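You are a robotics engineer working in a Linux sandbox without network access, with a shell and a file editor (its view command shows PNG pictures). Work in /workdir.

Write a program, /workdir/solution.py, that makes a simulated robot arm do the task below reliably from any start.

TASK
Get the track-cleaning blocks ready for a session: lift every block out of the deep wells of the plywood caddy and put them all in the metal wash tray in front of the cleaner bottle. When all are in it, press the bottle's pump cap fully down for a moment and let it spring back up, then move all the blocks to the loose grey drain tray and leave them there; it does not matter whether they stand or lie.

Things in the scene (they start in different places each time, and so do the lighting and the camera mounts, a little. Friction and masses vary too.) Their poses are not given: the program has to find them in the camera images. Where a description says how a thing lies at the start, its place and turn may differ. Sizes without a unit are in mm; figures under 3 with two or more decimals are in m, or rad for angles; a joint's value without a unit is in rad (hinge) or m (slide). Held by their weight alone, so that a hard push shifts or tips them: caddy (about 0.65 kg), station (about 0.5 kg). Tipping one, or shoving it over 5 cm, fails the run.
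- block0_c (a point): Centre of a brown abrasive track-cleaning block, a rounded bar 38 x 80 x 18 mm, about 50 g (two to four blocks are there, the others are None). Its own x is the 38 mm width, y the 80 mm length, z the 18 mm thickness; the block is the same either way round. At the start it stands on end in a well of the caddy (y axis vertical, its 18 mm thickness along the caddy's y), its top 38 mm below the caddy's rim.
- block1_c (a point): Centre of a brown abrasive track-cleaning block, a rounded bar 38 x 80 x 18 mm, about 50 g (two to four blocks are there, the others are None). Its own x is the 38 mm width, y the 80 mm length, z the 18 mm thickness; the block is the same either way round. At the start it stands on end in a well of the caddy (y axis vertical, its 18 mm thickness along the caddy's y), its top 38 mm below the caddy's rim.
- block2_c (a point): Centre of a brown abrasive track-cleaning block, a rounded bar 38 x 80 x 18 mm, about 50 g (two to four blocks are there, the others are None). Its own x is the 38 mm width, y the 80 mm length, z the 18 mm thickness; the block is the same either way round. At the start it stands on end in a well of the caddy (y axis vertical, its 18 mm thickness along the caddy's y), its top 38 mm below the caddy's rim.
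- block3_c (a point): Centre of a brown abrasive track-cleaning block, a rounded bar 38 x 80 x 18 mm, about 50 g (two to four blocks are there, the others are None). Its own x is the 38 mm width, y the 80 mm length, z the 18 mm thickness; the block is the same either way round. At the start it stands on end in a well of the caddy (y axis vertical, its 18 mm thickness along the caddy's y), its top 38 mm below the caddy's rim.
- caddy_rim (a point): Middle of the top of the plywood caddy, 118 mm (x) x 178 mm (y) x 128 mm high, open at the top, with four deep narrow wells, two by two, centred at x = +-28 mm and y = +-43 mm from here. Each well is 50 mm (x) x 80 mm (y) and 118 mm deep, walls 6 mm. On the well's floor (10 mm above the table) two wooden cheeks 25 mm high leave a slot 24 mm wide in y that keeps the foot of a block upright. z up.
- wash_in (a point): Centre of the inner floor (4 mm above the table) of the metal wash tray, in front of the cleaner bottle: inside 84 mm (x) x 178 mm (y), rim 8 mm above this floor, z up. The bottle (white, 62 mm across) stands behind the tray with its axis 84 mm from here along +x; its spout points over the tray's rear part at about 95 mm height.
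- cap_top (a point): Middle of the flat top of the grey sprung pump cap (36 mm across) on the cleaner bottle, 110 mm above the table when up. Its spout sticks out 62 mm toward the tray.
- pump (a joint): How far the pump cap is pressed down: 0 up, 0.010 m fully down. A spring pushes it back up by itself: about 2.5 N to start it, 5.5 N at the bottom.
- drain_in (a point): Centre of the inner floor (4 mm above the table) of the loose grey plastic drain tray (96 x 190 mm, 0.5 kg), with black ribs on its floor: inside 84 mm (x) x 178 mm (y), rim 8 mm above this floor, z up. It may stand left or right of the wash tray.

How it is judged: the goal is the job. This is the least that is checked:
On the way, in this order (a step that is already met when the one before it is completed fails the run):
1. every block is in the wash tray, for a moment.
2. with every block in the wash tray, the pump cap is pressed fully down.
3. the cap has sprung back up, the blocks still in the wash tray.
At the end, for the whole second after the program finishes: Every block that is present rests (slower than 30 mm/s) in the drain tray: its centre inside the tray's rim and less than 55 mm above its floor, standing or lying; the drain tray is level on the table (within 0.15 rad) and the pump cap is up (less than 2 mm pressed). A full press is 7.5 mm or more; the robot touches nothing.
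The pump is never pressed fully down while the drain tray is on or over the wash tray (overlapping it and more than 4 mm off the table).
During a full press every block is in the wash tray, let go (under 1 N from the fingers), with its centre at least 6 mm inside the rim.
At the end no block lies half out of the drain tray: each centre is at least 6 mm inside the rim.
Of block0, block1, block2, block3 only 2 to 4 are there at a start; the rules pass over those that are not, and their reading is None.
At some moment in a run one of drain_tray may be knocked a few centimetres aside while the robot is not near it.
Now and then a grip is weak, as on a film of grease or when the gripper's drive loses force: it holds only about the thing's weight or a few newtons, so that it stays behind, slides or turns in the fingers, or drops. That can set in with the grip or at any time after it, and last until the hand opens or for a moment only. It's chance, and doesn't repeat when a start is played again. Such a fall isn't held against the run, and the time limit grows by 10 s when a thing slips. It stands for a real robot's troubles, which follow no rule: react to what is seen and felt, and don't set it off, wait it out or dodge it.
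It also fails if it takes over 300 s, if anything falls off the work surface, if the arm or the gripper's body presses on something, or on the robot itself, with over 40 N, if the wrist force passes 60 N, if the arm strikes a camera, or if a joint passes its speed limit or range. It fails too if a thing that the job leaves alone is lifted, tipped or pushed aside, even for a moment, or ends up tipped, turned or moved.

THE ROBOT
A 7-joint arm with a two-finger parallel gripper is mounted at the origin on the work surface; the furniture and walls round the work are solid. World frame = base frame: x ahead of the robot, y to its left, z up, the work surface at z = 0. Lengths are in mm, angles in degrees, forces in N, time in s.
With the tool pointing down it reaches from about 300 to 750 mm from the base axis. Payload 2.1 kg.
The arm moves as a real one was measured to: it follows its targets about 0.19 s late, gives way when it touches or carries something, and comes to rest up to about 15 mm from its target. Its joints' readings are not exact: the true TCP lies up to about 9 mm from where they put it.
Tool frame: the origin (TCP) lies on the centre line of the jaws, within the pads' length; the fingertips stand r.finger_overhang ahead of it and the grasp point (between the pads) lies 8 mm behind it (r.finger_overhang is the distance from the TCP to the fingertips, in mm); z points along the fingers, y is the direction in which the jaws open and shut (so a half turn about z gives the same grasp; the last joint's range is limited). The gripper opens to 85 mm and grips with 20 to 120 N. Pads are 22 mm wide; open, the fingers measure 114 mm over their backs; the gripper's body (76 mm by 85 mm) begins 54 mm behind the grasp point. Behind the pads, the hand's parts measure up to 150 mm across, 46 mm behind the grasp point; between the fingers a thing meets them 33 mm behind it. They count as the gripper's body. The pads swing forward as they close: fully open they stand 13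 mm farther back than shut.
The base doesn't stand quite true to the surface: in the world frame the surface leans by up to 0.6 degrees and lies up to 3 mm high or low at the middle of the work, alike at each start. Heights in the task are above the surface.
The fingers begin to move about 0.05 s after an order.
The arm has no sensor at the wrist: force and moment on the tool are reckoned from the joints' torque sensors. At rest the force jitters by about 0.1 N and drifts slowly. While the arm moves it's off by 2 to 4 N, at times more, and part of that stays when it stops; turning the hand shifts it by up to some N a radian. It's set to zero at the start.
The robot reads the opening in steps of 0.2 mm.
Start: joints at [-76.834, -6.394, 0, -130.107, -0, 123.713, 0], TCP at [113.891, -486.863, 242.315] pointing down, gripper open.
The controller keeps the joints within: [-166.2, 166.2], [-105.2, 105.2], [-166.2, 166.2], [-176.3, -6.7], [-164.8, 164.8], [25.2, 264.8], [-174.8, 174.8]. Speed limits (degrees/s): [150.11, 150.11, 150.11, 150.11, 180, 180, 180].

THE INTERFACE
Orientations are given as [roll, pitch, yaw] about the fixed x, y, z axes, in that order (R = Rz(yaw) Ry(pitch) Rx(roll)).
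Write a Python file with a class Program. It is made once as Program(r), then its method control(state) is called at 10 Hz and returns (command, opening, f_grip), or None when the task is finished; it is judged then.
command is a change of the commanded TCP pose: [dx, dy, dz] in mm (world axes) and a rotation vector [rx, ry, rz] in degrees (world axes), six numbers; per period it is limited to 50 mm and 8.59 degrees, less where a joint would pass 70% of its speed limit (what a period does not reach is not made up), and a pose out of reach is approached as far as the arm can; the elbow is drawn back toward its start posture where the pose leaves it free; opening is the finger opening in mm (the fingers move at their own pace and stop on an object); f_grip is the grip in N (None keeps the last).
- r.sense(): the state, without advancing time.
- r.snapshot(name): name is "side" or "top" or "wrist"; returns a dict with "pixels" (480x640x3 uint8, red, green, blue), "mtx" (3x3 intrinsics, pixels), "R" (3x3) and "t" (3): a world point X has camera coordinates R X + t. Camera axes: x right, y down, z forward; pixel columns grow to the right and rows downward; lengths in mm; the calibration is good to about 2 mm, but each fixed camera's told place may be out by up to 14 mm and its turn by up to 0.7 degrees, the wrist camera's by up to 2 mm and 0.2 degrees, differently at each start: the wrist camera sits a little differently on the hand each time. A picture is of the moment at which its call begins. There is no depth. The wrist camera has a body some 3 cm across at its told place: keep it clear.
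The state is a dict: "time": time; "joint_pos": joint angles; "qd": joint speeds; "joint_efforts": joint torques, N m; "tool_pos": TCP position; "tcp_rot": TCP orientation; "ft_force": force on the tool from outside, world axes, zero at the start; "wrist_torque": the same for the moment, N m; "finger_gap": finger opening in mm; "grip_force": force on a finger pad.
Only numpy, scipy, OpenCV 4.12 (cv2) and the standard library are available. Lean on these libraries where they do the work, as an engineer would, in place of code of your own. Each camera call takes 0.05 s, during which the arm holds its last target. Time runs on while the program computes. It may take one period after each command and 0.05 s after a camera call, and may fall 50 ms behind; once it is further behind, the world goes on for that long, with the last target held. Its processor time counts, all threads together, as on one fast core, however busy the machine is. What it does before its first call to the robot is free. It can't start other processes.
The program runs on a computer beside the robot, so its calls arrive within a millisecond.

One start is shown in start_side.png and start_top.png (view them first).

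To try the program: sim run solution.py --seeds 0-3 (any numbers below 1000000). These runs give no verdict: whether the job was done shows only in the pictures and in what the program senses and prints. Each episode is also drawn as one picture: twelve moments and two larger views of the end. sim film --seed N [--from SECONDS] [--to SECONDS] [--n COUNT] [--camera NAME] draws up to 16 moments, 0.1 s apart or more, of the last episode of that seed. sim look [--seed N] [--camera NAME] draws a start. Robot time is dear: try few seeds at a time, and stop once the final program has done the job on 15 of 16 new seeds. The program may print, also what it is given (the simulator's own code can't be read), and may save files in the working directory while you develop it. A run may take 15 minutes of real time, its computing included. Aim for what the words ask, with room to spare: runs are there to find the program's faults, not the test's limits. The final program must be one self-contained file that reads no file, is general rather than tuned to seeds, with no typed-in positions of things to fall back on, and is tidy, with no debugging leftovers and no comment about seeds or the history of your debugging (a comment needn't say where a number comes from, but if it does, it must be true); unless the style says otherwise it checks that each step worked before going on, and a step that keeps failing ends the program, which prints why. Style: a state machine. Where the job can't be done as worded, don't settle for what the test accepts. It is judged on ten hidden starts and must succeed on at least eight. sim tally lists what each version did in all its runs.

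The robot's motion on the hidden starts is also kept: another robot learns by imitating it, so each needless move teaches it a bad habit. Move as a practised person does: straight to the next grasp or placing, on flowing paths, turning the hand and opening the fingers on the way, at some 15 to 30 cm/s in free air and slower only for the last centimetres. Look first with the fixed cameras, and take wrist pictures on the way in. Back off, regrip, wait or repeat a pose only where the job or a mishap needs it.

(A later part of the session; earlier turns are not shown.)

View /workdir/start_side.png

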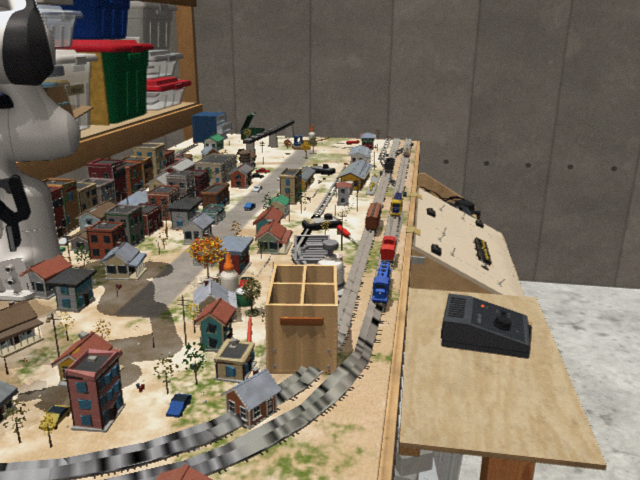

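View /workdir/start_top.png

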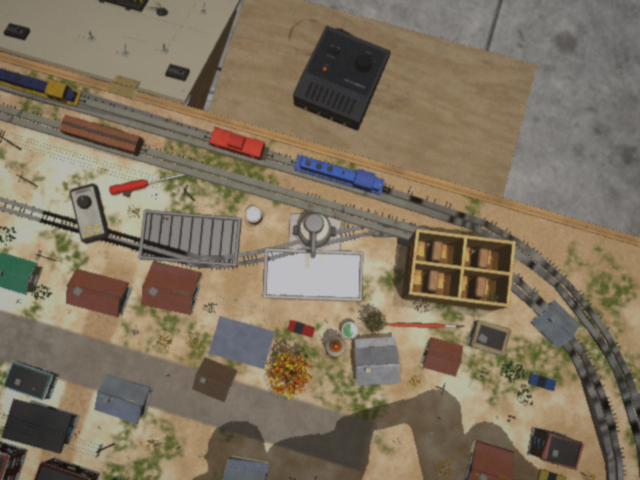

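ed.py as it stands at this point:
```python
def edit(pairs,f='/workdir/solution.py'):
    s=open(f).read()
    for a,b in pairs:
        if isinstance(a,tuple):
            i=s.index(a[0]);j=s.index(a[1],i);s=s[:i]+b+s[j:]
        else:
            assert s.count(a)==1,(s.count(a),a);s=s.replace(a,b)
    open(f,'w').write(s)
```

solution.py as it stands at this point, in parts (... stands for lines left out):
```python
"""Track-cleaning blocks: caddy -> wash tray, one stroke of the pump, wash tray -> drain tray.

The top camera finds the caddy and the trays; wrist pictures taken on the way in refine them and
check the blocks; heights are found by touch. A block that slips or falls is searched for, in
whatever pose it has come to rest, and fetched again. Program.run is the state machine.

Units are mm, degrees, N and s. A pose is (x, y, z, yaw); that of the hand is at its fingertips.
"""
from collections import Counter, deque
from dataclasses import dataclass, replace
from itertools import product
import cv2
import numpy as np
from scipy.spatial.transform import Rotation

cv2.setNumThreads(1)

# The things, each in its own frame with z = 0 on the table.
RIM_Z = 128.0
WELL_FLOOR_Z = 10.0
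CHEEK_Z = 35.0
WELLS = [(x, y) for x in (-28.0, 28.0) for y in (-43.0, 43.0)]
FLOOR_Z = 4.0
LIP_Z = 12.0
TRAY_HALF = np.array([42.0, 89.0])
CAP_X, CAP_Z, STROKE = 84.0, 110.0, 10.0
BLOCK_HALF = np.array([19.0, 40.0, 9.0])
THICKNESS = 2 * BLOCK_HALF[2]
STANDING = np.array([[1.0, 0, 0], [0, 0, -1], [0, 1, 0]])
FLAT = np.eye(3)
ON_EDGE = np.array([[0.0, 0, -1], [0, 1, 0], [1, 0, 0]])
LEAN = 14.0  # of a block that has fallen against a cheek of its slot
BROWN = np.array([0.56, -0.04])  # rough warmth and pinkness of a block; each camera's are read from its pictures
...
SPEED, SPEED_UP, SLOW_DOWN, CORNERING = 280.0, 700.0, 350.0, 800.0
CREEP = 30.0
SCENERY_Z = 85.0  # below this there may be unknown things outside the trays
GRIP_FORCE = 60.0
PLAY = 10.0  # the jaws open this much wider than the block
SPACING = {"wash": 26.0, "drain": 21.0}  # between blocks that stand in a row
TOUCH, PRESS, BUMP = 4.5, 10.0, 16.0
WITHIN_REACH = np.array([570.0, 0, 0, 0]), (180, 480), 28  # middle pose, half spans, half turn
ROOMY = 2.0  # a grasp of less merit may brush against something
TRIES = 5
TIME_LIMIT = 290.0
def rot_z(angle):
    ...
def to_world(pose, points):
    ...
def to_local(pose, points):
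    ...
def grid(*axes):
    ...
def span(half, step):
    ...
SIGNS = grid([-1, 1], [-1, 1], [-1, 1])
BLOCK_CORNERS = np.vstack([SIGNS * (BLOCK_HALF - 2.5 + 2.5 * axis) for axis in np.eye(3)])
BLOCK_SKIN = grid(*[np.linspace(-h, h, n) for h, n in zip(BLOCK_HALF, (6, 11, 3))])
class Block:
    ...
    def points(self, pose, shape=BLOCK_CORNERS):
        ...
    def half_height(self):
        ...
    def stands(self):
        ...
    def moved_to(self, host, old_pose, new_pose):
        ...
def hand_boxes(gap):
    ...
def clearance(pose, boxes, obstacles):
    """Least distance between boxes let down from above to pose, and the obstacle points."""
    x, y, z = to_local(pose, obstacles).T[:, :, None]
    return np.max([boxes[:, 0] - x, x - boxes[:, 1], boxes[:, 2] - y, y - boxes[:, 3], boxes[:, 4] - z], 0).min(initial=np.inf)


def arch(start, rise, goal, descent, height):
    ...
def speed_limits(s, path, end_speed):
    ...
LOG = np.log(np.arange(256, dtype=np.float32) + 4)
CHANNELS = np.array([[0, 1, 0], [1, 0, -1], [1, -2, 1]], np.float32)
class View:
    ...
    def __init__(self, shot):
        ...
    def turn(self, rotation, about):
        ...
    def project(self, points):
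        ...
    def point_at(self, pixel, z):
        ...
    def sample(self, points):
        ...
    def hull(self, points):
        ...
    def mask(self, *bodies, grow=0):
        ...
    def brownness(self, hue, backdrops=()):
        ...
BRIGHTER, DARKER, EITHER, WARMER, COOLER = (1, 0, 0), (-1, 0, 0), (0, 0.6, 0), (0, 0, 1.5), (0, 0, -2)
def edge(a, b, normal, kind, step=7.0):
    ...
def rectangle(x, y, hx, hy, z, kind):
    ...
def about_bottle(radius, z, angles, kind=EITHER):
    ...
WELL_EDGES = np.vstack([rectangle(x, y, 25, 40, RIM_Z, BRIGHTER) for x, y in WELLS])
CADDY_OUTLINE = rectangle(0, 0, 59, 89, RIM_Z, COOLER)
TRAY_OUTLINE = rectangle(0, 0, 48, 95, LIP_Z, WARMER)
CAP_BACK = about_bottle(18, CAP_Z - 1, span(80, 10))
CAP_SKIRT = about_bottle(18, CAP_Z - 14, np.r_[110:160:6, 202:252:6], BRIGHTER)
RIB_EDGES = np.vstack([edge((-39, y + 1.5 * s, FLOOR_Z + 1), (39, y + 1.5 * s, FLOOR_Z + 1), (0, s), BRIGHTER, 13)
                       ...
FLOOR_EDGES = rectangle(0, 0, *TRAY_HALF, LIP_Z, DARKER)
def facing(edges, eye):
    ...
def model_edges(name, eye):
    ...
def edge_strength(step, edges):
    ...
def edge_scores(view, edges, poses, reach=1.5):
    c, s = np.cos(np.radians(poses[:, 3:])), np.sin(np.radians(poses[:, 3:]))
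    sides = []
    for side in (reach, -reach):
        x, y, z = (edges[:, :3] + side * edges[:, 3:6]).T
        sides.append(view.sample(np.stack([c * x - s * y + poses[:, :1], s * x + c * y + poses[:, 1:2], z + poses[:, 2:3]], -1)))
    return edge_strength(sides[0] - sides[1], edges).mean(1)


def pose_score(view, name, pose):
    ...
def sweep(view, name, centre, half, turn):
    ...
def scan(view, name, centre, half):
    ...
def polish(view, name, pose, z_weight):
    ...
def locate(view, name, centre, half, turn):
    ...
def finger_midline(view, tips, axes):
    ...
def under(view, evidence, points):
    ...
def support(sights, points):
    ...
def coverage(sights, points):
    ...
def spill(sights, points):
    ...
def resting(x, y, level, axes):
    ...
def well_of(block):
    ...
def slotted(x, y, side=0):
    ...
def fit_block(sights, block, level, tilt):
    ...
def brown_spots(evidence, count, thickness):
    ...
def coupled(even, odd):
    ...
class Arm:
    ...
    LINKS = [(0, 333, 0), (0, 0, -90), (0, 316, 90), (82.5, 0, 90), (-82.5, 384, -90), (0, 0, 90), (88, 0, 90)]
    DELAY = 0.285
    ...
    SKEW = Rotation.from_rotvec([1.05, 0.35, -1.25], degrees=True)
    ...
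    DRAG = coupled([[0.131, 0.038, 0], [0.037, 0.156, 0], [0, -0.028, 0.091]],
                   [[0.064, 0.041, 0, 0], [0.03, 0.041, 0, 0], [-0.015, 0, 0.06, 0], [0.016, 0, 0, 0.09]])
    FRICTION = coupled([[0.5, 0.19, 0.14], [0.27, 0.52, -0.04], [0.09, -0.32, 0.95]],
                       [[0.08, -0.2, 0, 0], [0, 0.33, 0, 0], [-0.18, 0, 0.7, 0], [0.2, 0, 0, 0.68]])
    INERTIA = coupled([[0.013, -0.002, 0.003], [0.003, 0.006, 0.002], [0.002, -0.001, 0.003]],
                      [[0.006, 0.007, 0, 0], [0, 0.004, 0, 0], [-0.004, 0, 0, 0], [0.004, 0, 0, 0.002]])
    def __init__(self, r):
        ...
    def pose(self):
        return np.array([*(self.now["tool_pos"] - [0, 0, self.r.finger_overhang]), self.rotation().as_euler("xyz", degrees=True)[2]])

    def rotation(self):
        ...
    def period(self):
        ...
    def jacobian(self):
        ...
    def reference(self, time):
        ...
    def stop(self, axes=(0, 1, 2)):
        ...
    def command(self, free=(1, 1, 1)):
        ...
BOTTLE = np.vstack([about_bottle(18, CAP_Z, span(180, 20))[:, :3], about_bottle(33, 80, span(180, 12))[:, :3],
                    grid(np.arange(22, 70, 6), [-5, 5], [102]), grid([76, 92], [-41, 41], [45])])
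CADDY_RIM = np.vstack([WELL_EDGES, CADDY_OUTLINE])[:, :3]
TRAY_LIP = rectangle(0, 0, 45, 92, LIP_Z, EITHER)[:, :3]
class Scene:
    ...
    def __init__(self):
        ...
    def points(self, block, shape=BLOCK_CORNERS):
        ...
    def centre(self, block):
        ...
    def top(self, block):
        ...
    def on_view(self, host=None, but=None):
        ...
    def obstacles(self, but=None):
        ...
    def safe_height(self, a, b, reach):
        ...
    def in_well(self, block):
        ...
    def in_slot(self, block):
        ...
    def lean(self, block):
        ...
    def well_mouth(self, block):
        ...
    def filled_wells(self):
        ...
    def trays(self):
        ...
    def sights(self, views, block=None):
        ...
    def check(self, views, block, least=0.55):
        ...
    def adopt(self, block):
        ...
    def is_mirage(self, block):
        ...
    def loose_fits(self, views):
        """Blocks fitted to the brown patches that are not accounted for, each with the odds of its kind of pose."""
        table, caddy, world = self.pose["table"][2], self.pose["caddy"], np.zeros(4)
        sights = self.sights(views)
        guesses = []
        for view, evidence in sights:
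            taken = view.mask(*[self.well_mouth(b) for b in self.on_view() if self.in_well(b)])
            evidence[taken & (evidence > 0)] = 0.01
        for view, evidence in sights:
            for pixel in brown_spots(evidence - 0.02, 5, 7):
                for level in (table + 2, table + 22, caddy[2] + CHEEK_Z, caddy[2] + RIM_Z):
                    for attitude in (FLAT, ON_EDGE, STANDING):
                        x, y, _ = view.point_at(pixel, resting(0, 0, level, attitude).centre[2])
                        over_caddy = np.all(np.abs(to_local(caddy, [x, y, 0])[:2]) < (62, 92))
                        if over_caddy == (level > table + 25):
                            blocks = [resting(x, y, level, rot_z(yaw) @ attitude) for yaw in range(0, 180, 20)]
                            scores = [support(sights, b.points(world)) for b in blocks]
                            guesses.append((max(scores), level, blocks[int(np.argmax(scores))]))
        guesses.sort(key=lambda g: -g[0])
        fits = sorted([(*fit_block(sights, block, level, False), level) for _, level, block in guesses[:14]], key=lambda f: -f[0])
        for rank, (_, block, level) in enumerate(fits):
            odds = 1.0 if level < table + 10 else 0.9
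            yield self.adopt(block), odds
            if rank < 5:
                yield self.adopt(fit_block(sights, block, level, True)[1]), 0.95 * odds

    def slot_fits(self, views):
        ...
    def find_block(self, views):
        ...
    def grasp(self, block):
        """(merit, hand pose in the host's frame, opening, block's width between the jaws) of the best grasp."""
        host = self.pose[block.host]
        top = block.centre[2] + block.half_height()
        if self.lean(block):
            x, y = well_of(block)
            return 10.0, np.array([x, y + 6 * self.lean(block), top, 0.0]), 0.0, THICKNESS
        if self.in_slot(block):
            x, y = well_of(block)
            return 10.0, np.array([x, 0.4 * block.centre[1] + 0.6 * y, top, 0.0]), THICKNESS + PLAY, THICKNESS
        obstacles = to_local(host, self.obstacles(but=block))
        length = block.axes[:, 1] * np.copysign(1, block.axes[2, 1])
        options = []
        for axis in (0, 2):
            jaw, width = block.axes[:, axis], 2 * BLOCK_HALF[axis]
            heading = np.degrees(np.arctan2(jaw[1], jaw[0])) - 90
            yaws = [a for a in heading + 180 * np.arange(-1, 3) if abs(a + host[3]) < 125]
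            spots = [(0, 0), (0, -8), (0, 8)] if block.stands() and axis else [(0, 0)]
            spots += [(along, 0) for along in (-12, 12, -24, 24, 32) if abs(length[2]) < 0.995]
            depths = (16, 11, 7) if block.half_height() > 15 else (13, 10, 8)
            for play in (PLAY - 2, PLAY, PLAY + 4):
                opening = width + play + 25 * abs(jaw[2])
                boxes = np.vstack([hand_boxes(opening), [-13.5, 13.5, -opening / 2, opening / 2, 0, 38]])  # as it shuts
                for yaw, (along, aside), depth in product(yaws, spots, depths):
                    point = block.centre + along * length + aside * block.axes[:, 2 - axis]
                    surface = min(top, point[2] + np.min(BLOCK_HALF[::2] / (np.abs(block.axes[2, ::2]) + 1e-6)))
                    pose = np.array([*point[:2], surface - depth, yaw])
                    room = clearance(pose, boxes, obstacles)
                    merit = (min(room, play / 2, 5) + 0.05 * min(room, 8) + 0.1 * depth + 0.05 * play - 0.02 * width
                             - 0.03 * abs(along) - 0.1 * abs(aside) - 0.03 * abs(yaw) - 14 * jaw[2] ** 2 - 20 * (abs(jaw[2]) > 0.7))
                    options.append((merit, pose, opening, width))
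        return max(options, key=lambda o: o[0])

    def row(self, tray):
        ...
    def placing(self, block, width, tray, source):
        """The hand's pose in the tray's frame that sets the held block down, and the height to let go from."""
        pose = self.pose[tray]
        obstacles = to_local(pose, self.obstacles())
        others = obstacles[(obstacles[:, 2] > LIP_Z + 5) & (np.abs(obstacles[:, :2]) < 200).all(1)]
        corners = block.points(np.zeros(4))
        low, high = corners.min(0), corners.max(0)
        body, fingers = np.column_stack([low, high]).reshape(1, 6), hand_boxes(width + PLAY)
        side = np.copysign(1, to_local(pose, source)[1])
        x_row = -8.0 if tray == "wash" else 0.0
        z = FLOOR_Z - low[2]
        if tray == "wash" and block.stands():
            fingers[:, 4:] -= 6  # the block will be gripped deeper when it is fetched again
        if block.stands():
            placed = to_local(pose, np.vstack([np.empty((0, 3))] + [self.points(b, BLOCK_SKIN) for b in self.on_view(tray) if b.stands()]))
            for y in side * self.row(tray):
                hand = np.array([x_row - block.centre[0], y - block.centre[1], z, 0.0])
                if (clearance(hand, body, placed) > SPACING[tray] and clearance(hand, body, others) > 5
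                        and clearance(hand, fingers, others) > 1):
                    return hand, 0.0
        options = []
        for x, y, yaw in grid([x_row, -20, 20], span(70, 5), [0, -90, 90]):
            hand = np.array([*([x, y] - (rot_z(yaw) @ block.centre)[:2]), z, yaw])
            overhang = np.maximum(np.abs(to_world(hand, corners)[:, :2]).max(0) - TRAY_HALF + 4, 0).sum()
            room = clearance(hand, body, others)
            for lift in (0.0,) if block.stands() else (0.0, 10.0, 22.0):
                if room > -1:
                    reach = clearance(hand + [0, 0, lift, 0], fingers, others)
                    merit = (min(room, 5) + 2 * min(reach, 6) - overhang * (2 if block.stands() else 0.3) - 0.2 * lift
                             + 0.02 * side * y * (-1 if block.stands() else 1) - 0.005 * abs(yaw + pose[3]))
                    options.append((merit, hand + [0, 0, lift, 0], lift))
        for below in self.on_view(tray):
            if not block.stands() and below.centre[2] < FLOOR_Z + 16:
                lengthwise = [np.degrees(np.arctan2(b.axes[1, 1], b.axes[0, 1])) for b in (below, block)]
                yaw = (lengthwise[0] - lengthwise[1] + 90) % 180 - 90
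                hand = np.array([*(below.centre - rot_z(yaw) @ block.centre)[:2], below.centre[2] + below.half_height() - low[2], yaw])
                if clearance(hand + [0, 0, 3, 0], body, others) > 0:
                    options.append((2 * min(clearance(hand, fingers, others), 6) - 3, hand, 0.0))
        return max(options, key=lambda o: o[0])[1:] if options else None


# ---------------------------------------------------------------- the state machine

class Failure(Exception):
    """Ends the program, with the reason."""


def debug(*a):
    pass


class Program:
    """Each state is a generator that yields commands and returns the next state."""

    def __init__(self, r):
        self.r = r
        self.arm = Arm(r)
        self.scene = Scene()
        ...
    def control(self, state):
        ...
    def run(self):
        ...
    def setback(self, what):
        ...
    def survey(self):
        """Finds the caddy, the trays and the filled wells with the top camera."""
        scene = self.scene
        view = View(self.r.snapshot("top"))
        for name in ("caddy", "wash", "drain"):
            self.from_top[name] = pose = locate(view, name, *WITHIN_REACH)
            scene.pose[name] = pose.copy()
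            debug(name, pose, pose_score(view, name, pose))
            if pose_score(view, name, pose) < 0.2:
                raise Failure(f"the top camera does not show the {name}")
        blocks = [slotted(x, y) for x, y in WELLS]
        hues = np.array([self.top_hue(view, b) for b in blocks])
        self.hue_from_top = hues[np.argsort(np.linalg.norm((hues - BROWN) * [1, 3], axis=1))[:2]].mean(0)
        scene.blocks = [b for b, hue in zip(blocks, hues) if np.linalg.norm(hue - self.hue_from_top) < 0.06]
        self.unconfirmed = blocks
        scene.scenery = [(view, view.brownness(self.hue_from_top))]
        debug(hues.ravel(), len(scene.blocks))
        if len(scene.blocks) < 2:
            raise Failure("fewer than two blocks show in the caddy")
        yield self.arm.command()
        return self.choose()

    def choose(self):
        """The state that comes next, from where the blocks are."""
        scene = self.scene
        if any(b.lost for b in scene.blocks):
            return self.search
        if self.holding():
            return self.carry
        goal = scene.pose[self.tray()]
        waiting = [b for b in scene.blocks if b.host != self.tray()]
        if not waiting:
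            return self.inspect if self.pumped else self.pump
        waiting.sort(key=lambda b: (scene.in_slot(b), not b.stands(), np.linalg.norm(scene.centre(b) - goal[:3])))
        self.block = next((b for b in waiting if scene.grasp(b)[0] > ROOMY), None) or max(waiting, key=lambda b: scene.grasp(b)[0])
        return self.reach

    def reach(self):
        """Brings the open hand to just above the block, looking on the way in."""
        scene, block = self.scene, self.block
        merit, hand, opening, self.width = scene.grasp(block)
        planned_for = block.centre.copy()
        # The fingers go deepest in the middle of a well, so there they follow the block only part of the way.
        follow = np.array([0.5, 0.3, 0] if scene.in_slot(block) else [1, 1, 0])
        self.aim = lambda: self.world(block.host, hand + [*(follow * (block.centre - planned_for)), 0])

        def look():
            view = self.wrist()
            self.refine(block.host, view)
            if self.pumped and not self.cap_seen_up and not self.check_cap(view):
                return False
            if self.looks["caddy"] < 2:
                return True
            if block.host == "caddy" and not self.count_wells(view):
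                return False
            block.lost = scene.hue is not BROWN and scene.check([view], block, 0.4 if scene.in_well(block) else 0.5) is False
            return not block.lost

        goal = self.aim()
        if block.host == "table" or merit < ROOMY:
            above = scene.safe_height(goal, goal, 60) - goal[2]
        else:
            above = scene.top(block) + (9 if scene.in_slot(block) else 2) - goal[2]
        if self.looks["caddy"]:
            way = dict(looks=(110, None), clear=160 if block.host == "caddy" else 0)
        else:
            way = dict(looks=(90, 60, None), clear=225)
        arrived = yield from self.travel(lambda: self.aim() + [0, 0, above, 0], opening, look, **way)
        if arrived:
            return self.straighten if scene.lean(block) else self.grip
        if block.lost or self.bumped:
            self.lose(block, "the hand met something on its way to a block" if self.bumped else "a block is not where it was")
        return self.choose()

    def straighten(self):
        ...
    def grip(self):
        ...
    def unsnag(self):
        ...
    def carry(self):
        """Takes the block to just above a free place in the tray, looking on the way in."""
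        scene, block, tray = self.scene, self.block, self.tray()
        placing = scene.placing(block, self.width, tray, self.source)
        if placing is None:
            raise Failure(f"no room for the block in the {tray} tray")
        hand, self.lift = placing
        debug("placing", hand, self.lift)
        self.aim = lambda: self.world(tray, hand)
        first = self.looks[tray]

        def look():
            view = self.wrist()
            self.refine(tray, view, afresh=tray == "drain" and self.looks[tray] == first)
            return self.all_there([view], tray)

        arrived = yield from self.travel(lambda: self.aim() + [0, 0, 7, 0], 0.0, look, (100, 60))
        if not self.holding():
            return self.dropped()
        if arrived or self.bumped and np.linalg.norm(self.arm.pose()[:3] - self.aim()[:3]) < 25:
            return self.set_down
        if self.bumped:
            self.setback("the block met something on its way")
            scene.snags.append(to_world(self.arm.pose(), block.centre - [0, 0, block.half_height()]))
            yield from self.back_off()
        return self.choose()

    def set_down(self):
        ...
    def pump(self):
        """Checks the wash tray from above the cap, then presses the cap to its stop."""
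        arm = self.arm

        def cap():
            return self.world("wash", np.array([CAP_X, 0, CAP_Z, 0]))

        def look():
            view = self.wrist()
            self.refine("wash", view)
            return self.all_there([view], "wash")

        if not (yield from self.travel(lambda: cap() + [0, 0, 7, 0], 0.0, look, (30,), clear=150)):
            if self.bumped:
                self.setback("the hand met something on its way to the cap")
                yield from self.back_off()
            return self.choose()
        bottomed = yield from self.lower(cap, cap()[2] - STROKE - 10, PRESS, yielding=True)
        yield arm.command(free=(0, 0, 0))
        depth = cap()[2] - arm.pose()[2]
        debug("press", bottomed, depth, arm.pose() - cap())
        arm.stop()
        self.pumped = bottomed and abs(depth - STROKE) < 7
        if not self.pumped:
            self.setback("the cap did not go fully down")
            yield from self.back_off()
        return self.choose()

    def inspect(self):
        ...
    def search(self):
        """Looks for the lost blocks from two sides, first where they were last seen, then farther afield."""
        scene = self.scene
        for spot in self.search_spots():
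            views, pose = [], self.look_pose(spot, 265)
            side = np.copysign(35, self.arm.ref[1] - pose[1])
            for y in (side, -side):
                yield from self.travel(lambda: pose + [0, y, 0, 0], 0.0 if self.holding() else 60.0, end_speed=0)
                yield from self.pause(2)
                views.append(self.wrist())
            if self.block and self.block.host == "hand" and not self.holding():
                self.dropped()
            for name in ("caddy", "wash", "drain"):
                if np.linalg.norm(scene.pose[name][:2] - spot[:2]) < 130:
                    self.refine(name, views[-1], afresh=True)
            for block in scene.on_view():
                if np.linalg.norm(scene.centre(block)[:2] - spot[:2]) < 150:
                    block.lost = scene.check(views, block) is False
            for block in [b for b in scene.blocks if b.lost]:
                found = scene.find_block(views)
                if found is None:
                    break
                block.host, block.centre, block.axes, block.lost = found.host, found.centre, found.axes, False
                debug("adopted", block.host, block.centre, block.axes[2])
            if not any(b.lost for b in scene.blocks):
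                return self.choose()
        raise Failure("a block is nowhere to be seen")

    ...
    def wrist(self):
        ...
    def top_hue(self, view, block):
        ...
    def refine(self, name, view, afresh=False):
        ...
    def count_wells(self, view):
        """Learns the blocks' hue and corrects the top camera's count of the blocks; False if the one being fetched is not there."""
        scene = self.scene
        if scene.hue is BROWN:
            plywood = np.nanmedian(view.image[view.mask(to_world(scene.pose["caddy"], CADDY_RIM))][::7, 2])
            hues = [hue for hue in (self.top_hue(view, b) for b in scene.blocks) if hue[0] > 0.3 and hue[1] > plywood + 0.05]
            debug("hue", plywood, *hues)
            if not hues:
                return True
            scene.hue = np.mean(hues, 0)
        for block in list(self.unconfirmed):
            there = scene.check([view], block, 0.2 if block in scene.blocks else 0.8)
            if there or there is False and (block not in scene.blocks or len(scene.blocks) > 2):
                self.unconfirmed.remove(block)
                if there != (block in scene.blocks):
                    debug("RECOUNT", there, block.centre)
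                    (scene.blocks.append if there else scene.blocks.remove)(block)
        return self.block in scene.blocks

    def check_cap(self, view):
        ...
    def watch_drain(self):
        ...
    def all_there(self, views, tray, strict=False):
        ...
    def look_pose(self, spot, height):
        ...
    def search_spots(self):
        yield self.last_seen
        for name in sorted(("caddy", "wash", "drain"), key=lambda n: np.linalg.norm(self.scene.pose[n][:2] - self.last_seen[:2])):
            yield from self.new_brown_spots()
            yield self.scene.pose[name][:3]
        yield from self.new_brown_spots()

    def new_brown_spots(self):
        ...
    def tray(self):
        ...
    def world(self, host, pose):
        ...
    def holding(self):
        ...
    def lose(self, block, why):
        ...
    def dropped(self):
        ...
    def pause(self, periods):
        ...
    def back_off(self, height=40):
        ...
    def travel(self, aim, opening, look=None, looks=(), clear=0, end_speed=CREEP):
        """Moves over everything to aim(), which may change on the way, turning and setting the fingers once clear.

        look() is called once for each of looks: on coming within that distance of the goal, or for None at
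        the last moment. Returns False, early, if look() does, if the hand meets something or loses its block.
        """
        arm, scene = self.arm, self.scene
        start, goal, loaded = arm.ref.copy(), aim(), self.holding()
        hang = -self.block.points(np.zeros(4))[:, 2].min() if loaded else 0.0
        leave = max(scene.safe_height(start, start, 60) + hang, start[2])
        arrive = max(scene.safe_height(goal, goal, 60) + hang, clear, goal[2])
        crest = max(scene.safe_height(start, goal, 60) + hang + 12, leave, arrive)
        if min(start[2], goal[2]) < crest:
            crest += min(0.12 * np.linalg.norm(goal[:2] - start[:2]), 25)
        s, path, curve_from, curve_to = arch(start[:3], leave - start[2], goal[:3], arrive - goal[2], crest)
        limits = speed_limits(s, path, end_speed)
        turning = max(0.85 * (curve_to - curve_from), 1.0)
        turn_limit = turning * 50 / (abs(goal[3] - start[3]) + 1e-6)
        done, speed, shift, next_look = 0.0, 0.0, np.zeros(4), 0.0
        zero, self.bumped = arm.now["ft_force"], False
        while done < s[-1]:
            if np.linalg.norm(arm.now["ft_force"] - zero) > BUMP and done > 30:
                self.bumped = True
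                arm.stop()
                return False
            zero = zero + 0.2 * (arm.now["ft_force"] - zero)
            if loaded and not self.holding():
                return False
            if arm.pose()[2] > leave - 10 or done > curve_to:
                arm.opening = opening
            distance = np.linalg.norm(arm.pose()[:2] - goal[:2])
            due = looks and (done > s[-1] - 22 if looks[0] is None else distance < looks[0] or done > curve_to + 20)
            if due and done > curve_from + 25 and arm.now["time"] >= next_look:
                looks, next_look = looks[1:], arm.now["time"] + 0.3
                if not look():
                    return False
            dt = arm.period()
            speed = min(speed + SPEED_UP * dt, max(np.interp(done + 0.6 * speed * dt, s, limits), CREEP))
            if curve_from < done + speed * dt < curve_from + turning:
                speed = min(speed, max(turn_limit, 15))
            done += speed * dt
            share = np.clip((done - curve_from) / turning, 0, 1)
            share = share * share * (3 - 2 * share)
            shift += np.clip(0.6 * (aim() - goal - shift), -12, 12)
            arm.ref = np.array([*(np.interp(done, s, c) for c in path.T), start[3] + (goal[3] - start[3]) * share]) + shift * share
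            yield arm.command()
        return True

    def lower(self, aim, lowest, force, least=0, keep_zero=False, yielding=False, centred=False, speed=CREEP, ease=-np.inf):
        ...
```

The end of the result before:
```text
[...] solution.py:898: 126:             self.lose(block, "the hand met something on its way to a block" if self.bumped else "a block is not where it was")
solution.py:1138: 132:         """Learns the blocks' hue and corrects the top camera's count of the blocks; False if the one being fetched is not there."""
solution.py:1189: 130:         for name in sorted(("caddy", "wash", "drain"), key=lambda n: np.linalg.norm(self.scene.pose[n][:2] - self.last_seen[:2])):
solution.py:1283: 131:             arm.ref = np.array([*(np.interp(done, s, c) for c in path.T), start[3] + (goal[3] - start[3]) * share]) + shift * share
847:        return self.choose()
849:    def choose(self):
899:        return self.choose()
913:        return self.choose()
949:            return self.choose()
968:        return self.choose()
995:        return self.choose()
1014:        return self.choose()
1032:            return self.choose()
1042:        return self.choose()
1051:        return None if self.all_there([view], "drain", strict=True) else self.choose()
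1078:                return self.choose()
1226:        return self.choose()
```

```bash
cd /workdir && cat > e36.py <<'E'
from ed import edit
edit([
("    return np.max([boxes[:, 0] - x, x - boxes[:, 1], boxes[:, 2] - y, y - boxes[:, 3], boxes[:, 4] - z], 0).min(initial=np.inf)",
 "    outside = np.max([boxes[:, 0] - x, x - boxes[:, 1], boxes[:, 2] - y, y - boxes[:, 3], boxes[:, 4] - z], 0)\n    return outside.min(initial=np.inf)"),
("        sides.append(view.sample(np.stack([c * x - s * y + poses[:, :1], s * x + c * y + poses[:, 1:2], z + poses[:, 2:3]], -1)))",
 "        turned = np.stack(np.broadcast_arrays(c * x - s * y, s * x + c * y, z), -1)\n        sides.append(view.sample(turned + poses[:, None, :3]))"),
('''        return np.array([*(self.now["tool_pos"] - [0, 0, self.r.finger_overhang]), self.rotation().as_euler("xyz", degrees=True)[2]])''',
 '''        tips = self.now["tool_pos"] - [0, 0, self.r.finger_overhang]\n        return np.array([*tips, self.rotation().as_euler("xyz", degrees=True)[2]])'''),
("        fits = sorted([(*fit_block(sights, block, level, False), level) for _, level, block in guesses[:14]], key=lambda f: -f[0])\n",
 "        fits = [(*fit_block(sights, block, level, False), level) for _, level, block in guesses[:14]]\n        fits.sort(key=lambda f: -f[0])\n"),
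("0.03 * abs(yaw) - 14 * jaw[2] ** 2 - 20 * (abs(jaw[2]) > 0.7))","0.03 * abs(yaw) - askew)"),
("            heading = np.degrees(np.arctan2(jaw[1]","            askew = 14 * jaw[2] ** 2 + 20 * (abs(jaw[2]) > 0.7)\n            heading = np.degrees(np.arctan2(jaw[1]"),
("            placed = to_local(pose, np.vstack([np.empty((0, 3))] + [self.points(b, BLOCK_SKIN) for b in self.on_view(tray) if b.stands()]))",
 "            standing = [b.points(np.zeros(4), BLOCK_SKIN) for b in self.on_view(tray) if b.stands()]\n            placed = np.reshape(standing, (-1, 3))"),
("                hand = np.array([*(below.centre - rot_z(yaw) @ block.centre)[:2], below.centre[2] + below.half_height() - low[2], yaw])",
 "                x, y, _ = below.centre - rot_z(yaw) @ block.centre\n                hand = np.array([x, y, below.centre[2] + below.half_height() - low[2], yaw])"),
("        self.block = next((b for b in waiting if scene.grasp(b)[0] > ROOMY), None) or max(waiting, key=lambda b: scene.grasp(b)[0])",
 "        roomy = next((b for b in waiting if scene.grasp(b)[0] > ROOMY), None)\n        self.block = roomy or max(waiting, key=lambda b: scene.grasp(b)[0])"),
('''        if block.lost or self.bumped:
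            self.lose(block, "the hand met something on its way to a block" if self.bumped else "a block is not where it was")''',
 '''        if self.bumped:
            self.lose(block, "the hand met something on its way to a block")
        elif block.lost:
            self.lose(block, "a block is not where it was")'''),
("Learns the blocks' hue and corrects the top camera's count of the blocks; False if the one being fetched is not there.","Learns the blocks' hue and corrects the top camera's count; False if the block being fetched is not there."),
('''        for name in sorted(("caddy", "wash", "drain"), key=lambda n: np.linalg.norm(self.scene.pose[n][:2] - self.last_seen[:2])):
            yield from self.new_brown_spots()
            yield self.scene.pose[name][:3]''','''        places = [self.scene.pose[name][:3] for name in THINGS]
        for place in sorted(places, key=lambda p: np.linalg.norm(p[:2] - self.last_seen[:2])):
            yield from self.new_brown_spots()
            yield place'''),
("            arm.ref = np.array([*(np.interp(done, s, c) for c in path.T), start[3] + (goal[3] - start[3]) * share]) + shift * share",
 "            yaw = start[3] + (goal[3] - start[3]) * share\n            arm.ref = np.array([*(np.interp(done, s, c) for c in path.T), yaw]) + shift * share"),
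("RIM_Z = 128.0\n",'THINGS = ("caddy", "wash", "drain")\nRIM_Z = 128.0\n'),
('"""Each state is a generator that yields commands and returns the next state."""',
 '''"""The state machine. Each state is a generator that yields commands and returns the next state.

    survey -> (reach -> grip -> carry -> set_down) for each block -> pump
           -> (reach -> grip -> carry -> set_down) for each block -> inspect
    A mishap leads to search, straighten or unsnag, and from there back to reach or carry.
    """'''),
("and fetched again. Program.run is the state machine.","and fetched again. Program is the state machine."),
])
s=open('solution.py').read().replace('for name in ("caddy", "wash", "drain"):','for name in THINGS:')
open('solution.py','w').write(s)
E
python3 e36.py; cp solution.py sol_dbg.py; sed -i 's#/workdir/solution.py#/workdir/sol_dbg.py#' mk.py ed.py
cat > rel.py <<'E'
import re
s=open('/workdir/sol_dbg.py').read()
s=s.replace("def debug(*a):\n    pass\n\n\n","")
s=re.sub(r'(?m)^ *debug\(.*\n','',s)
assert 'debug' not in s
open('/workdir/solution.py','w').write(s)
E
python3 rel.py; python3 -m pyflakes solution.py; wc solution.py; sed -n '/^class Failure/,$p' solution.py
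```

```text
 1303  7996 64577 solution.py
class Failure(Exception):
    """Ends the program, with the reason."""


class Program:
    """The state machine. Each state is a generator that yields commands and returns the next state.

    survey -> (reach -> grip -> carry -> set_down) for each block -> pump
           -> (reach -> grip -> carry -> set_down) for each block -> inspect
    A mishap leads to search, straighten or unsnag, and from there back to reach or carry.
    """

    def __init__(self, r):
        self.r = r
        self.arm = Arm(r)
        self.scene = Scene()
        self.state = self.survey
        self.block = None  # the one being fetched or held
        self.width = 0.0  # its size between the jaws
        self.source = None  # where it was picked up
        self.aim = None  # gives the hand's pose for gripping or placing it, from the latest pictures
        self.lift = 0.0  # how far above its rest it is let go
        self.bumped = False  # the last travel ended against something
        self.zero = np.zeros(3)  # the force reading before the last approach
        self.pumped = False
        self.cap_seen_up = False
        self.from_top = {}  # poses as the top camera gave them
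        self.top_error = np.zeros(4)  # what the wrist camera adds to those
        self.hue_from_top = BROWN
        self.looks = Counter()  # wrist pictures taken of each thing
        self.camera_slip = None  # how far the wrist camera sits from its told place, along the jaws
        self.unconfirmed = []  # a block for each well that the wrist camera has not yet looked into
        self.last_seen = None  # where to start looking for a lost block
        self.setbacks = Counter()
        self.machine = self.run()

    def control(self, state):
        self.arm.now = state
        if state["time"] > TIME_LIMIT:
            print("Stopped: out of time in state", self.state.__name__)
            return None
        return next(self.machine, None)

    def run(self):
        try:
            while self.state:
                self.state = yield from self.state()
            print("Done: all", len(self.scene.blocks), "blocks are washed and in the drain tray.")
        except Failure as reason:
            print("Stopped:", reason)

    def setback(self, what):
        print(f"{self.arm.now['time']:.1f} s: {what}")
        self.setbacks[what] += 1
        if self.setbacks[what] >= TRIES:
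            raise Failure(f"{what}, {TRIES} times")

    # ------------------------------------------------------------ states

    def survey(self):
        """Finds the caddy, the trays and the filled wells with the top camera."""
        scene = self.scene
        view = View(self.r.snapshot("top"))
        for name in THINGS:
            self.from_top[name] = pose = locate(view, name, *WITHIN_REACH)
            scene.pose[name] = pose.copy()
            if pose_score(view, name, pose) < 0.2:
                raise Failure(f"the top camera does not show the {name}")
        blocks = [slotted(x, y) for x, y in WELLS]
        hues = np.array([self.top_hue(view, b) for b in blocks])
        self.hue_from_top = hues[np.argsort(np.linalg.norm((hues - BROWN) * [1, 3], axis=1))[:2]].mean(0)
        scene.blocks = [b for b, hue in zip(blocks, hues) if np.linalg.norm(hue - self.hue_from_top) < 0.06]
        self.unconfirmed = blocks
        scene.scenery = [(view, view.brownness(self.hue_from_top))]
        if len(scene.blocks) < 2:
            raise Failure("fewer than two blocks show in the caddy")
        yield self.arm.command()
        return self.choose()

    def choose(self):
        """The state that comes next, from where the blocks are."""
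        scene = self.scene
        if any(b.lost for b in scene.blocks):
            return self.search
        if self.holding():
            return self.carry
        goal = scene.pose[self.tray()]
        waiting = [b for b in scene.blocks if b.host != self.tray()]
        if not waiting:
            return self.inspect if self.pumped else self.pump
        waiting.sort(key=lambda b: (scene.in_slot(b), not b.stands(), np.linalg.norm(scene.centre(b) - goal[:3])))
        roomy = next((b for b in waiting if scene.grasp(b)[0] > ROOMY), None)
        self.block = roomy or max(waiting, key=lambda b: scene.grasp(b)[0])
        return self.reach

    def reach(self):
        """Brings the open hand to just above the block, looking on the way in."""
        scene, block = self.scene, self.block
        merit, hand, opening, self.width = scene.grasp(block)
        planned_for = block.centre.copy()
        # The fingers go deepest in the middle of a well, so there they follow the block only part of the way.
        follow = np.array([0.5, 0.3, 0] if scene.in_slot(block) else [1, 1, 0])
        self.aim = lambda: self.world(block.host, hand + [*(follow * (block.centre - planned_for)), 0])

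        def look():
            view = self.wrist()
            self.refine(block.host, view)
            if self.pumped and not self.cap_seen_up and not self.check_cap(view):
                return False
            if self.looks["caddy"] < 2:
                return True
            if block.host == "caddy" and not self.count_wells(view):
                return False
            block.lost = scene.hue is not BROWN and scene.check([view], block, 0.4 if scene.in_well(block) else 0.5) is False
            return not block.lost

        goal = self.aim()
        if block.host == "table" or merit < ROOMY:
            above = scene.safe_height(goal, goal, 60) - goal[2]
        else:
            above = scene.top(block) + (9 if scene.in_slot(block) else 2) - goal[2]
        if self.looks["caddy"]:
            way = dict(looks=(110, None), clear=160 if block.host == "caddy" else 0)
        else:
            way = dict(looks=(90, 60, None), clear=225)
        arrived = yield from self.travel(lambda: self.aim() + [0, 0, above, 0], opening, look, **way)
        if arrived:
            return self.straighten if scene.lean(block) else self.grip
        if self.bumped:
            self.lose(block, "the hand met something on its way to a block")
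        elif block.lost:
            self.lose(block, "a block is not where it was")
        return self.choose()

    def straighten(self):
        """Draws a block that leans in its slot upright with the shut fingertips, as its top is beyond the open ones."""
        scene, arm, block = self.scene, self.arm, self.block
        self.setback("a block leans in its well")
        yield from self.lower(self.aim, self.aim()[2] - 10, 2.5, speed=0.7 * CREEP)
        arm.stop([2])
        arm.ref[2] -= 1
        for _ in range(5):
            arm.ref[:3] -= rot_z(arm.ref[3]) @ [0, 1.7 * scene.lean(block), 0]
            yield arm.command(free=(1, 1, 0))
        yield from self.pause(2)
        block.centre[1], block.axes = well_of(block)[1], STANDING
        return self.choose()

    def grip(self):
        """Lowers the fingers round the block and closes them."""
        scene, arm, block = self.scene, self.arm, self.block
        in_slot = scene.in_slot(block)
        level = self.aim()[2]
        if in_slot:
            self.refine("caddy", self.wrist())
            yield from self.lower(self.aim, level - 16, TOUCH, centred=True)
            arm.opening = self.width + 2
            yield from self.lower(self.aim, arm.pose()[2] - 4.5, TOUCH + 2, least=3, keep_zero=True, yielding=True)
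        else:
            speed = (1.8 if arm.pose()[2] > level + 60 else 1.4) * CREEP
            touched = yield from self.lower(self.aim, level + 4, TOUCH, centred=True, speed=speed, ease=level)
            if touched and arm.pose()[2] > scene.top(block) - 5:
                return self.unsnag
        arm.stop([2])
        arm.opening = 0.0
        if self.pumped:
            self.watch_drain()
        for _ in range(8):
            gap = arm.now["finger_gap"]
            yield arm.command(free=(0, 0, 0))
            if abs(arm.now["finger_gap"] - gap) < 0.7 and gap < self.width + 2:
                break
        if not -6 < arm.now["finger_gap"] - self.width < 8:
            arm.opening = self.width + PLAY
            self.setback("the fingers missed the block")
            block.misses += 1
            if block.misses % 2 == 0 or not in_slot:
                block.lost, self.last_seen = True, scene.centre(block)
            if block.misses % 2 == 0 and block.host == "table":
                scene.mirages.append(replace(block))
            yield from self.pause(2)
            return self.choose()
        scene.snags.clear()
        scene.pose["hand"] = arm.pose()
        held = block.moved_to("hand", scene.pose[block.host], arm.pose())
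        jaw = held.axes[:, np.abs(held.axes[1]).argmax()]
        square = Rotation.align_vectors([0, np.sign(jaw[1]), 0], jaw)[0].as_matrix()
        self.source, self.unconfirmed = scene.centre(block), [b for b in self.unconfirmed if b is not block]
        block.host, block.axes, block.centre = "hand", square @ held.axes, held.centre * [1, 0, 1]
        return self.carry

    def unsnag(self):
        """Lifts the fingers off whatever they have landed on, and notes the place for the next try."""
        arm, scene = self.arm, self.scene
        arm.stop()
        if self.block.host == "table":
            side = arm.opening / 2 + 5
            scene.snags.append(to_world(arm.pose(), grid([-8, 0, 8], [-side, side], [0])))
        self.lose(self.block, "the fingers landed on something")
        yield from self.back_off(20)
        return self.choose()

    def carry(self):
        """Takes the block to just above a free place in the tray, looking on the way in."""
        scene, block, tray = self.scene, self.block, self.tray()
        placing = scene.placing(block, self.width, tray, self.source)
        if placing is None:
            raise Failure(f"no room for the block in the {tray} tray")
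        hand, self.lift = placing
        self.aim = lambda: self.world(tray, hand)
        first = self.looks[tray]

        def look():
            view = self.wrist()
            self.refine(tray, view, afresh=tray == "drain" and self.looks[tray] == first)
            return self.all_there([view], tray)

        arrived = yield from self.travel(lambda: self.aim() + [0, 0, 7, 0], 0.0, look, (100, 60))
        if not self.holding():
            return self.dropped()
        if arrived or self.bumped and np.linalg.norm(self.arm.pose()[:3] - self.aim()[:3]) < 25:
            return self.set_down
        if self.bumped:
            self.setback("the block met something on its way")
            scene.snags.append(to_world(self.arm.pose(), block.centre - [0, 0, block.half_height()]))
            yield from self.back_off()
        return self.choose()

    def set_down(self):
        """Lowers the block until the tray bears it, and lets go."""
        scene, arm, block, tray = self.scene, self.arm, self.block, self.tray()
        touched = yield from self.lower(self.aim, self.aim()[2] - (-3 if self.lift else 14), TOUCH)
        arm.stop([2])
        if not self.holding():
            return self.dropped()
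        arm.opening = self.width + PLAY
        yield from self.pause(2)
        placed = block.moved_to(tray, arm.pose(), scene.pose[tray])
        block.host, block.centre, block.axes = tray, placed.centre, placed.axes
        if block.centre[2] < FLOOR_Z + block.half_height() + self.lift + 12 or block.stands():
            block.centre[2] = FLOOR_Z + block.half_height()
        self.block = None
        if np.abs(block.axes[2]).max() < 0.97 or not (touched or self.lift):
            self.lose(block, "the block may have settled out of place")
        return self.choose()

    def pump(self):
        """Checks the wash tray from above the cap, then presses the cap to its stop."""
        arm = self.arm

        def cap():
            return self.world("wash", np.array([CAP_X, 0, CAP_Z, 0]))

        def look():
            view = self.wrist()
            self.refine("wash", view)
            return self.all_there([view], "wash")

        if not (yield from self.travel(lambda: cap() + [0, 0, 7, 0], 0.0, look, (30,), clear=150)):
            if self.bumped:
                self.setback("the hand met something on its way to the cap")
                yield from self.back_off()
            return self.choose()
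        bottomed = yield from self.lower(cap, cap()[2] - STROKE - 10, PRESS, yielding=True)
        yield arm.command(free=(0, 0, 0))
        depth = cap()[2] - arm.pose()[2]
        arm.stop()
        self.pumped = bottomed and abs(depth - STROKE) < 7
        if not self.pumped:
            self.setback("the cap did not go fully down")
            yield from self.back_off()
        return self.choose()

    def inspect(self):
        """Lifts the hand away and checks that every block is in the drain tray."""
        pose = self.look_pose(self.scene.pose["drain"][:3], 190)
        yield from self.travel(lambda: pose, self.arm.opening, end_speed=0)
        yield from self.pause(2)
        view = self.wrist()
        self.refine("drain", view, afresh=True)
        return None if self.all_there([view], "drain", strict=True) else self.choose()

    def search(self):
        """Looks for the lost blocks from two sides, first where they were last seen, then farther afield."""
        scene = self.scene
        for spot in self.search_spots():
            views, pose = [], self.look_pose(spot, 265)
            side = np.copysign(35, self.arm.ref[1] - pose[1])
            for y in (side, -side):
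                yield from self.travel(lambda: pose + [0, y, 0, 0], 0.0 if self.holding() else 60.0, end_speed=0)
                yield from self.pause(2)
                views.append(self.wrist())
            if self.block and self.block.host == "hand" and not self.holding():
                self.dropped()
            for name in THINGS:
                if np.linalg.norm(scene.pose[name][:2] - spot[:2]) < 130:
                    self.refine(name, views[-1], afresh=True)
            for block in scene.on_view():
                if np.linalg.norm(scene.centre(block)[:2] - spot[:2]) < 150:
                    block.lost = scene.check(views, block) is False
            for block in [b for b in scene.blocks if b.lost]:
                found = scene.find_block(views)
                if found is None:
                    break
                block.host, block.centre, block.axes, block.lost = found.host, found.centre, found.axes, False
            if not any(b.lost for b in scene.blocks):
                return self.choose()
        raise Failure("a block is nowhere to be seen")

    # ------------------------------------------------------------ looking

    def wrist(self):
        """A wrist picture with the fingers and the held block blanked."""
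        view, now = View(self.r.snapshot("wrist")), self.arm.now
        view.turn(Arm.SKEW.as_matrix(), now["tool_pos"])
        axes = self.arm.rotation().as_matrix() * [1, -1, -1]
        tips = now["tool_pos"] - self.r.finger_overhang * axes[:, 2]
        if self.camera_slip is None:
            self.camera_slip = finger_midline(view, tips, axes)
        view.eye -= self.camera_slip * axes[:, 1]
        light, warm, _ = cv2.split(view.image)
        hand = view.mask(*[grid(*box.reshape(3, 2)) @ axes.T + tips for box in hand_boxes(now["finger_gap"])[:-2]], grow=5)
        hand &= (light < 3.3) | (light < 4.6) & (warm < 0.2)
        if self.holding():
            hand |= view.mask(self.block.points(np.zeros(4)) @ axes.T + tips, grow=10)
        view.image[cv2.dilate(hand.astype(np.uint8), np.ones((7, 7))) > 0] = np.nan
        return view

    def top_hue(self, view, block):
        """The hue where the top of a block in a well would show."""
        patch = grid(span(6, 1.5), span(5, 1), [BLOCK_HALF[1]]) + block.centre
        patch[:, 0] += 8 * np.sign(block.centre[0] - to_local(self.scene.pose["caddy"], view.eye)[0])
        hues = view.sample(to_world(self.scene.pose["caddy"], patch)[None])[0, :, 1:]
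        return np.median(hues, 0)

    def refine(self, name, view, afresh=False):
        """Improves the pose of the caddy or a tray from a wrist picture; afresh allows for its having moved."""
        scene, new = self.scene, self.looks[name] < 2
        if name == "table":
            return
        self.looks[name] += 1
        z_weight = 30.0 if name != "caddy" else 0.5 if new else 10.0
        poses = [polish(view, name, scene.pose[name], z_weight)]
        afresh = afresh or name != "caddy" and pose_score(view, name, poses[0]) < 0.12
        if name == "drain" and (new or afresh):
            poses.append(polish(view, name, sweep(view, name, scene.pose[name], (50, 50), 16), z_weight))
        elif name == "caddy" and new:
            poses.append(polish(view, name, scan(view, name, self.from_top[name], 45), z_weight))
        elif new or afresh:
            poses.append(polish(view, name, scan(view, name, scene.pose[name], 15), z_weight))
        scores = [pose_score(view, name, pose) for pose in poses]
        pose = poses[-1] if scores[-1] > max(scores[0] + 0.03, 0.2) else poses[0]
        if pose_score(view, name, pose) < 0.1:
            return
        scene.pose[name] = pose
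        if new and name != "drain":
            # The top camera's error is much the same for everything that it has placed.
            self.top_error = (pose - self.from_top[name]) * [1, 1, 1, 0]
            scene.pose["table"][2] = pose[2]
            for other in self.from_top:
                if not self.looks[other]:
                    scene.pose[other] = self.from_top[other] + self.top_error

    def count_wells(self, view):
        """Learns the blocks' hue and corrects the top camera's count; False if the block being fetched is not there."""
        scene = self.scene
        if scene.hue is BROWN:
            plywood = np.nanmedian(view.image[view.mask(to_world(scene.pose["caddy"], CADDY_RIM))][::7, 2])
            hues = [hue for hue in (self.top_hue(view, b) for b in scene.blocks) if hue[0] > 0.3 and hue[1] > plywood + 0.05]
            if not hues:
                return True
            scene.hue = np.mean(hues, 0)
        for block in list(self.unconfirmed):
            there = scene.check([view], block, 0.2 if block in scene.blocks else 0.8)
            if there or there is False and (block not in scene.blocks or len(scene.blocks) > 2):
                self.unconfirmed.remove(block)
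                if there != (block in scene.blocks):
                    (scene.blocks.append if there else scene.blocks.remove)(block)
        return self.block in scene.blocks

    def check_cap(self, view):
        """False, and the cap is to be pressed again, if the picture shows that it has stayed down."""
        drops = np.arange(-4.0, STROKE + 6)
        scores = edge_scores(view, CAP_SKIRT, self.scene.pose["wash"] - np.outer(drops, [0, 0, 1, 0]), 0.8)
        self.pumped = self.cap_seen_up = scores[drops <= 7].max() > 0.1 or scores[drops > 7].max() < 0.3
        if not self.pumped:
            self.setback("the cap has not sprung back")
        return self.pumped

    def watch_drain(self):
        """Follows the drain tray with the top camera, as it may get knocked aside."""
        view, old = View(self.r.snapshot("top")), self.from_top["drain"]
        new = locate(view, "drain", old, (70, 70), 20)
        if pose_score(view, "drain", new) > max(pose_score(view, "drain", old) + 0.08, 0.2):
            self.from_top["drain"], self.scene.pose["drain"] = new, new + self.top_error

    def all_there(self, views, tray, strict=False):
        """Checks the blocks in a tray; those that have moved are marked as lost."""
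        for block in self.scene.on_view(tray):
            verdict = self.scene.check(views, block)
            if verdict is False or strict and verdict is None:
                self.lose(block, f"a block has moved in the {tray} tray")
        return not any(b.lost for b in self.scene.blocks)

    def look_pose(self, spot, height):
        """A pose of the hand that puts its camera nearly over spot."""
        xy = spot[:2] + [55, 0]
        return np.array([*(xy * np.clip(np.linalg.norm(xy), 380, 720) / np.linalg.norm(xy)), height, 0.0])

    def search_spots(self):
        yield self.last_seen
        places = [self.scene.pose[name][:3] for name in THINGS]
        for place in sorted(places, key=lambda p: np.linalg.norm(p[:2] - self.last_seen[:2])):
            yield from self.new_brown_spots()
            yield place
        yield from self.new_brown_spots()

    def new_brown_spots(self):
        """Where the top camera shows brown that was not there at the start and is no known block."""
        scene, view = self.scene, View(self.r.snapshot("top"))
        view.eye = view.eye + self.top_error[:3]
        evidence = view.brownness(self.hue_from_top)
        evidence[np.abs(view.image - scene.scenery[0][0].image).sum(2) < 0.15] = 0
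        evidence[view.mask(*[scene.points(b) for b in scene.on_view()], grow=4)] = 0
        spots = [view.point_at(pixel, 20) for pixel in brown_spots(evidence, 4, 3.5)]
        return [s for s in spots if 280 < np.linalg.norm(s[:2]) < 850][:1]

    # ------------------------------------------------------------ bookkeeping

    def tray(self):
        return "drain" if self.pumped else "wash"

    def world(self, host, pose):
        frame = self.scene.pose[host]
        return np.array([*to_world(frame, pose[:3]), frame[3] + pose[3]])

    def holding(self):
        return self.block is not None and self.block.host == "hand" and self.arm.now["finger_gap"] > self.width - 7

    def lose(self, block, why):
        block.lost = True
        self.last_seen = self.scene.centre(block)
        self.setback(why)

    def dropped(self):
        self.scene.pose["hand"] = self.arm.pose()
        self.lose(self.block, "the block slipped out of the fingers")
        self.block = None
        return self.choose()

    # ------------------------------------------------------------ moving

    def pause(self, periods):
        for _ in range(periods):
            yield self.arm.command(free=(1, 1, 0))

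    def back_off(self, height=40):
        for step in np.diff(height * np.sin(np.linspace(0, np.pi / 2, 5)) ** 2):
            self.arm.ref[2] += step
            yield self.arm.command()

    def travel(self, aim, opening, look=None, looks=(), clear=0, end_speed=CREEP):
        """Moves over everything to aim(), which may change on the way, turning and setting the fingers once clear.

        look() is called once for each of looks: on coming within that distance of the goal, or for None at
        the last moment. Returns False, early, if look() does, if the hand meets something or loses its block.
        """
        arm, scene = self.arm, self.scene
        start, goal, loaded = arm.ref.copy(), aim(), self.holding()
        hang = -self.block.points(np.zeros(4))[:, 2].min() if loaded else 0.0
        leave = max(scene.safe_height(start, start, 60) + hang, start[2])
        arrive = max(scene.safe_height(goal, goal, 60) + hang, clear, goal[2])
        crest = max(scene.safe_height(start, goal, 60) + hang + 12, leave, arrive)
        if min(start[2], goal[2]) < crest:
            crest += min(0.12 * np.linalg.norm(goal[:2] - start[:2]), 25)
        s, path, curve_from, curve_to = arch(start[:3], leave - start[2], goal[:3], arrive - goal[2], crest)
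        limits = speed_limits(s, path, end_speed)
        turning = max(0.85 * (curve_to - curve_from), 1.0)
        turn_limit = turning * 50 / (abs(goal[3] - start[3]) + 1e-6)
        done, speed, shift, next_look = 0.0, 0.0, np.zeros(4), 0.0
        zero, self.bumped = arm.now["ft_force"], False
        while done < s[-1]:
            if np.linalg.norm(arm.now["ft_force"] - zero) > BUMP and done > 30:
                self.bumped = True
                arm.stop()
                return False
            zero = zero + 0.2 * (arm.now["ft_force"] - zero)
            if loaded and not self.holding():
                return False
            if arm.pose()[2] > leave - 10 or done > curve_to:
                arm.opening = opening
            distance = np.linalg.norm(arm.pose()[:2] - goal[:2])
            due = looks and (done > s[-1] - 22 if looks[0] is None else distance < looks[0] or done > curve_to + 20)
            if due and done > curve_from + 25 and arm.now["time"] >= next_look:
                looks, next_look = looks[1:], arm.now["time"] + 0.3
                if not look():
                    return False
            dt = arm.period()
            speed = min(speed + SPEED_UP * dt, max(np.interp(done + 0.6 * speed * dt, s, limits), CREEP))
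            if curve_from < done + speed * dt < curve_from + turning:
                speed = min(speed, max(turn_limit, 15))
            done += speed * dt
            share = np.clip((done - curve_from) / turning, 0, 1)
            share = share * share * (3 - 2 * share)
            shift += np.clip(0.6 * (aim() - goal - shift), -12, 12)
            yaw = start[3] + (goal[3] - start[3]) * share
            arm.ref = np.array([*(np.interp(done, s, c) for c in path.T), yaw]) + shift * share
            yield arm.command()
        return True

    def lower(self, aim, lowest, force, least=0, keep_zero=False, yielding=False, centred=False, speed=CREEP, ease=-np.inf):
        """Creeps down over aim() until the hand is pushed back with force (True) or is at lowest (False).

        The first least periods are spent whatever is felt. A yielding hand gives way sideways once it
        touches; a centred one slows while it is off along its jaws; below ease the creep is halved.
        """
        arm = self.arm
        if not keep_zero:
            self.zero = np.median(arm.forces, 0)
        for tick in range(40):
            push = arm.now["ft_force"] - self.zero
            if tick >= least and (push[2] > force or arm.pose()[2] <= lowest):
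                return push[2] > force
            if yielding and push[2] > 2:
                arm.bias[:2] += 0.5 * push[:2]
            arm.ref[[0, 1, 3]] += 0.7 * (aim() - arm.ref)[[0, 1, 3]]
            aside = abs(to_local(aim(), arm.pose()[:3])[1]) if centred else 0.0
            arm.ref[2] -= (speed if arm.ref[2] > ease else CREEP / 2) * arm.period() * np.clip(2 - aside / 1.5, 0.3, 1)
            yield arm.command(free=(1, 1, 0))
        return False
```

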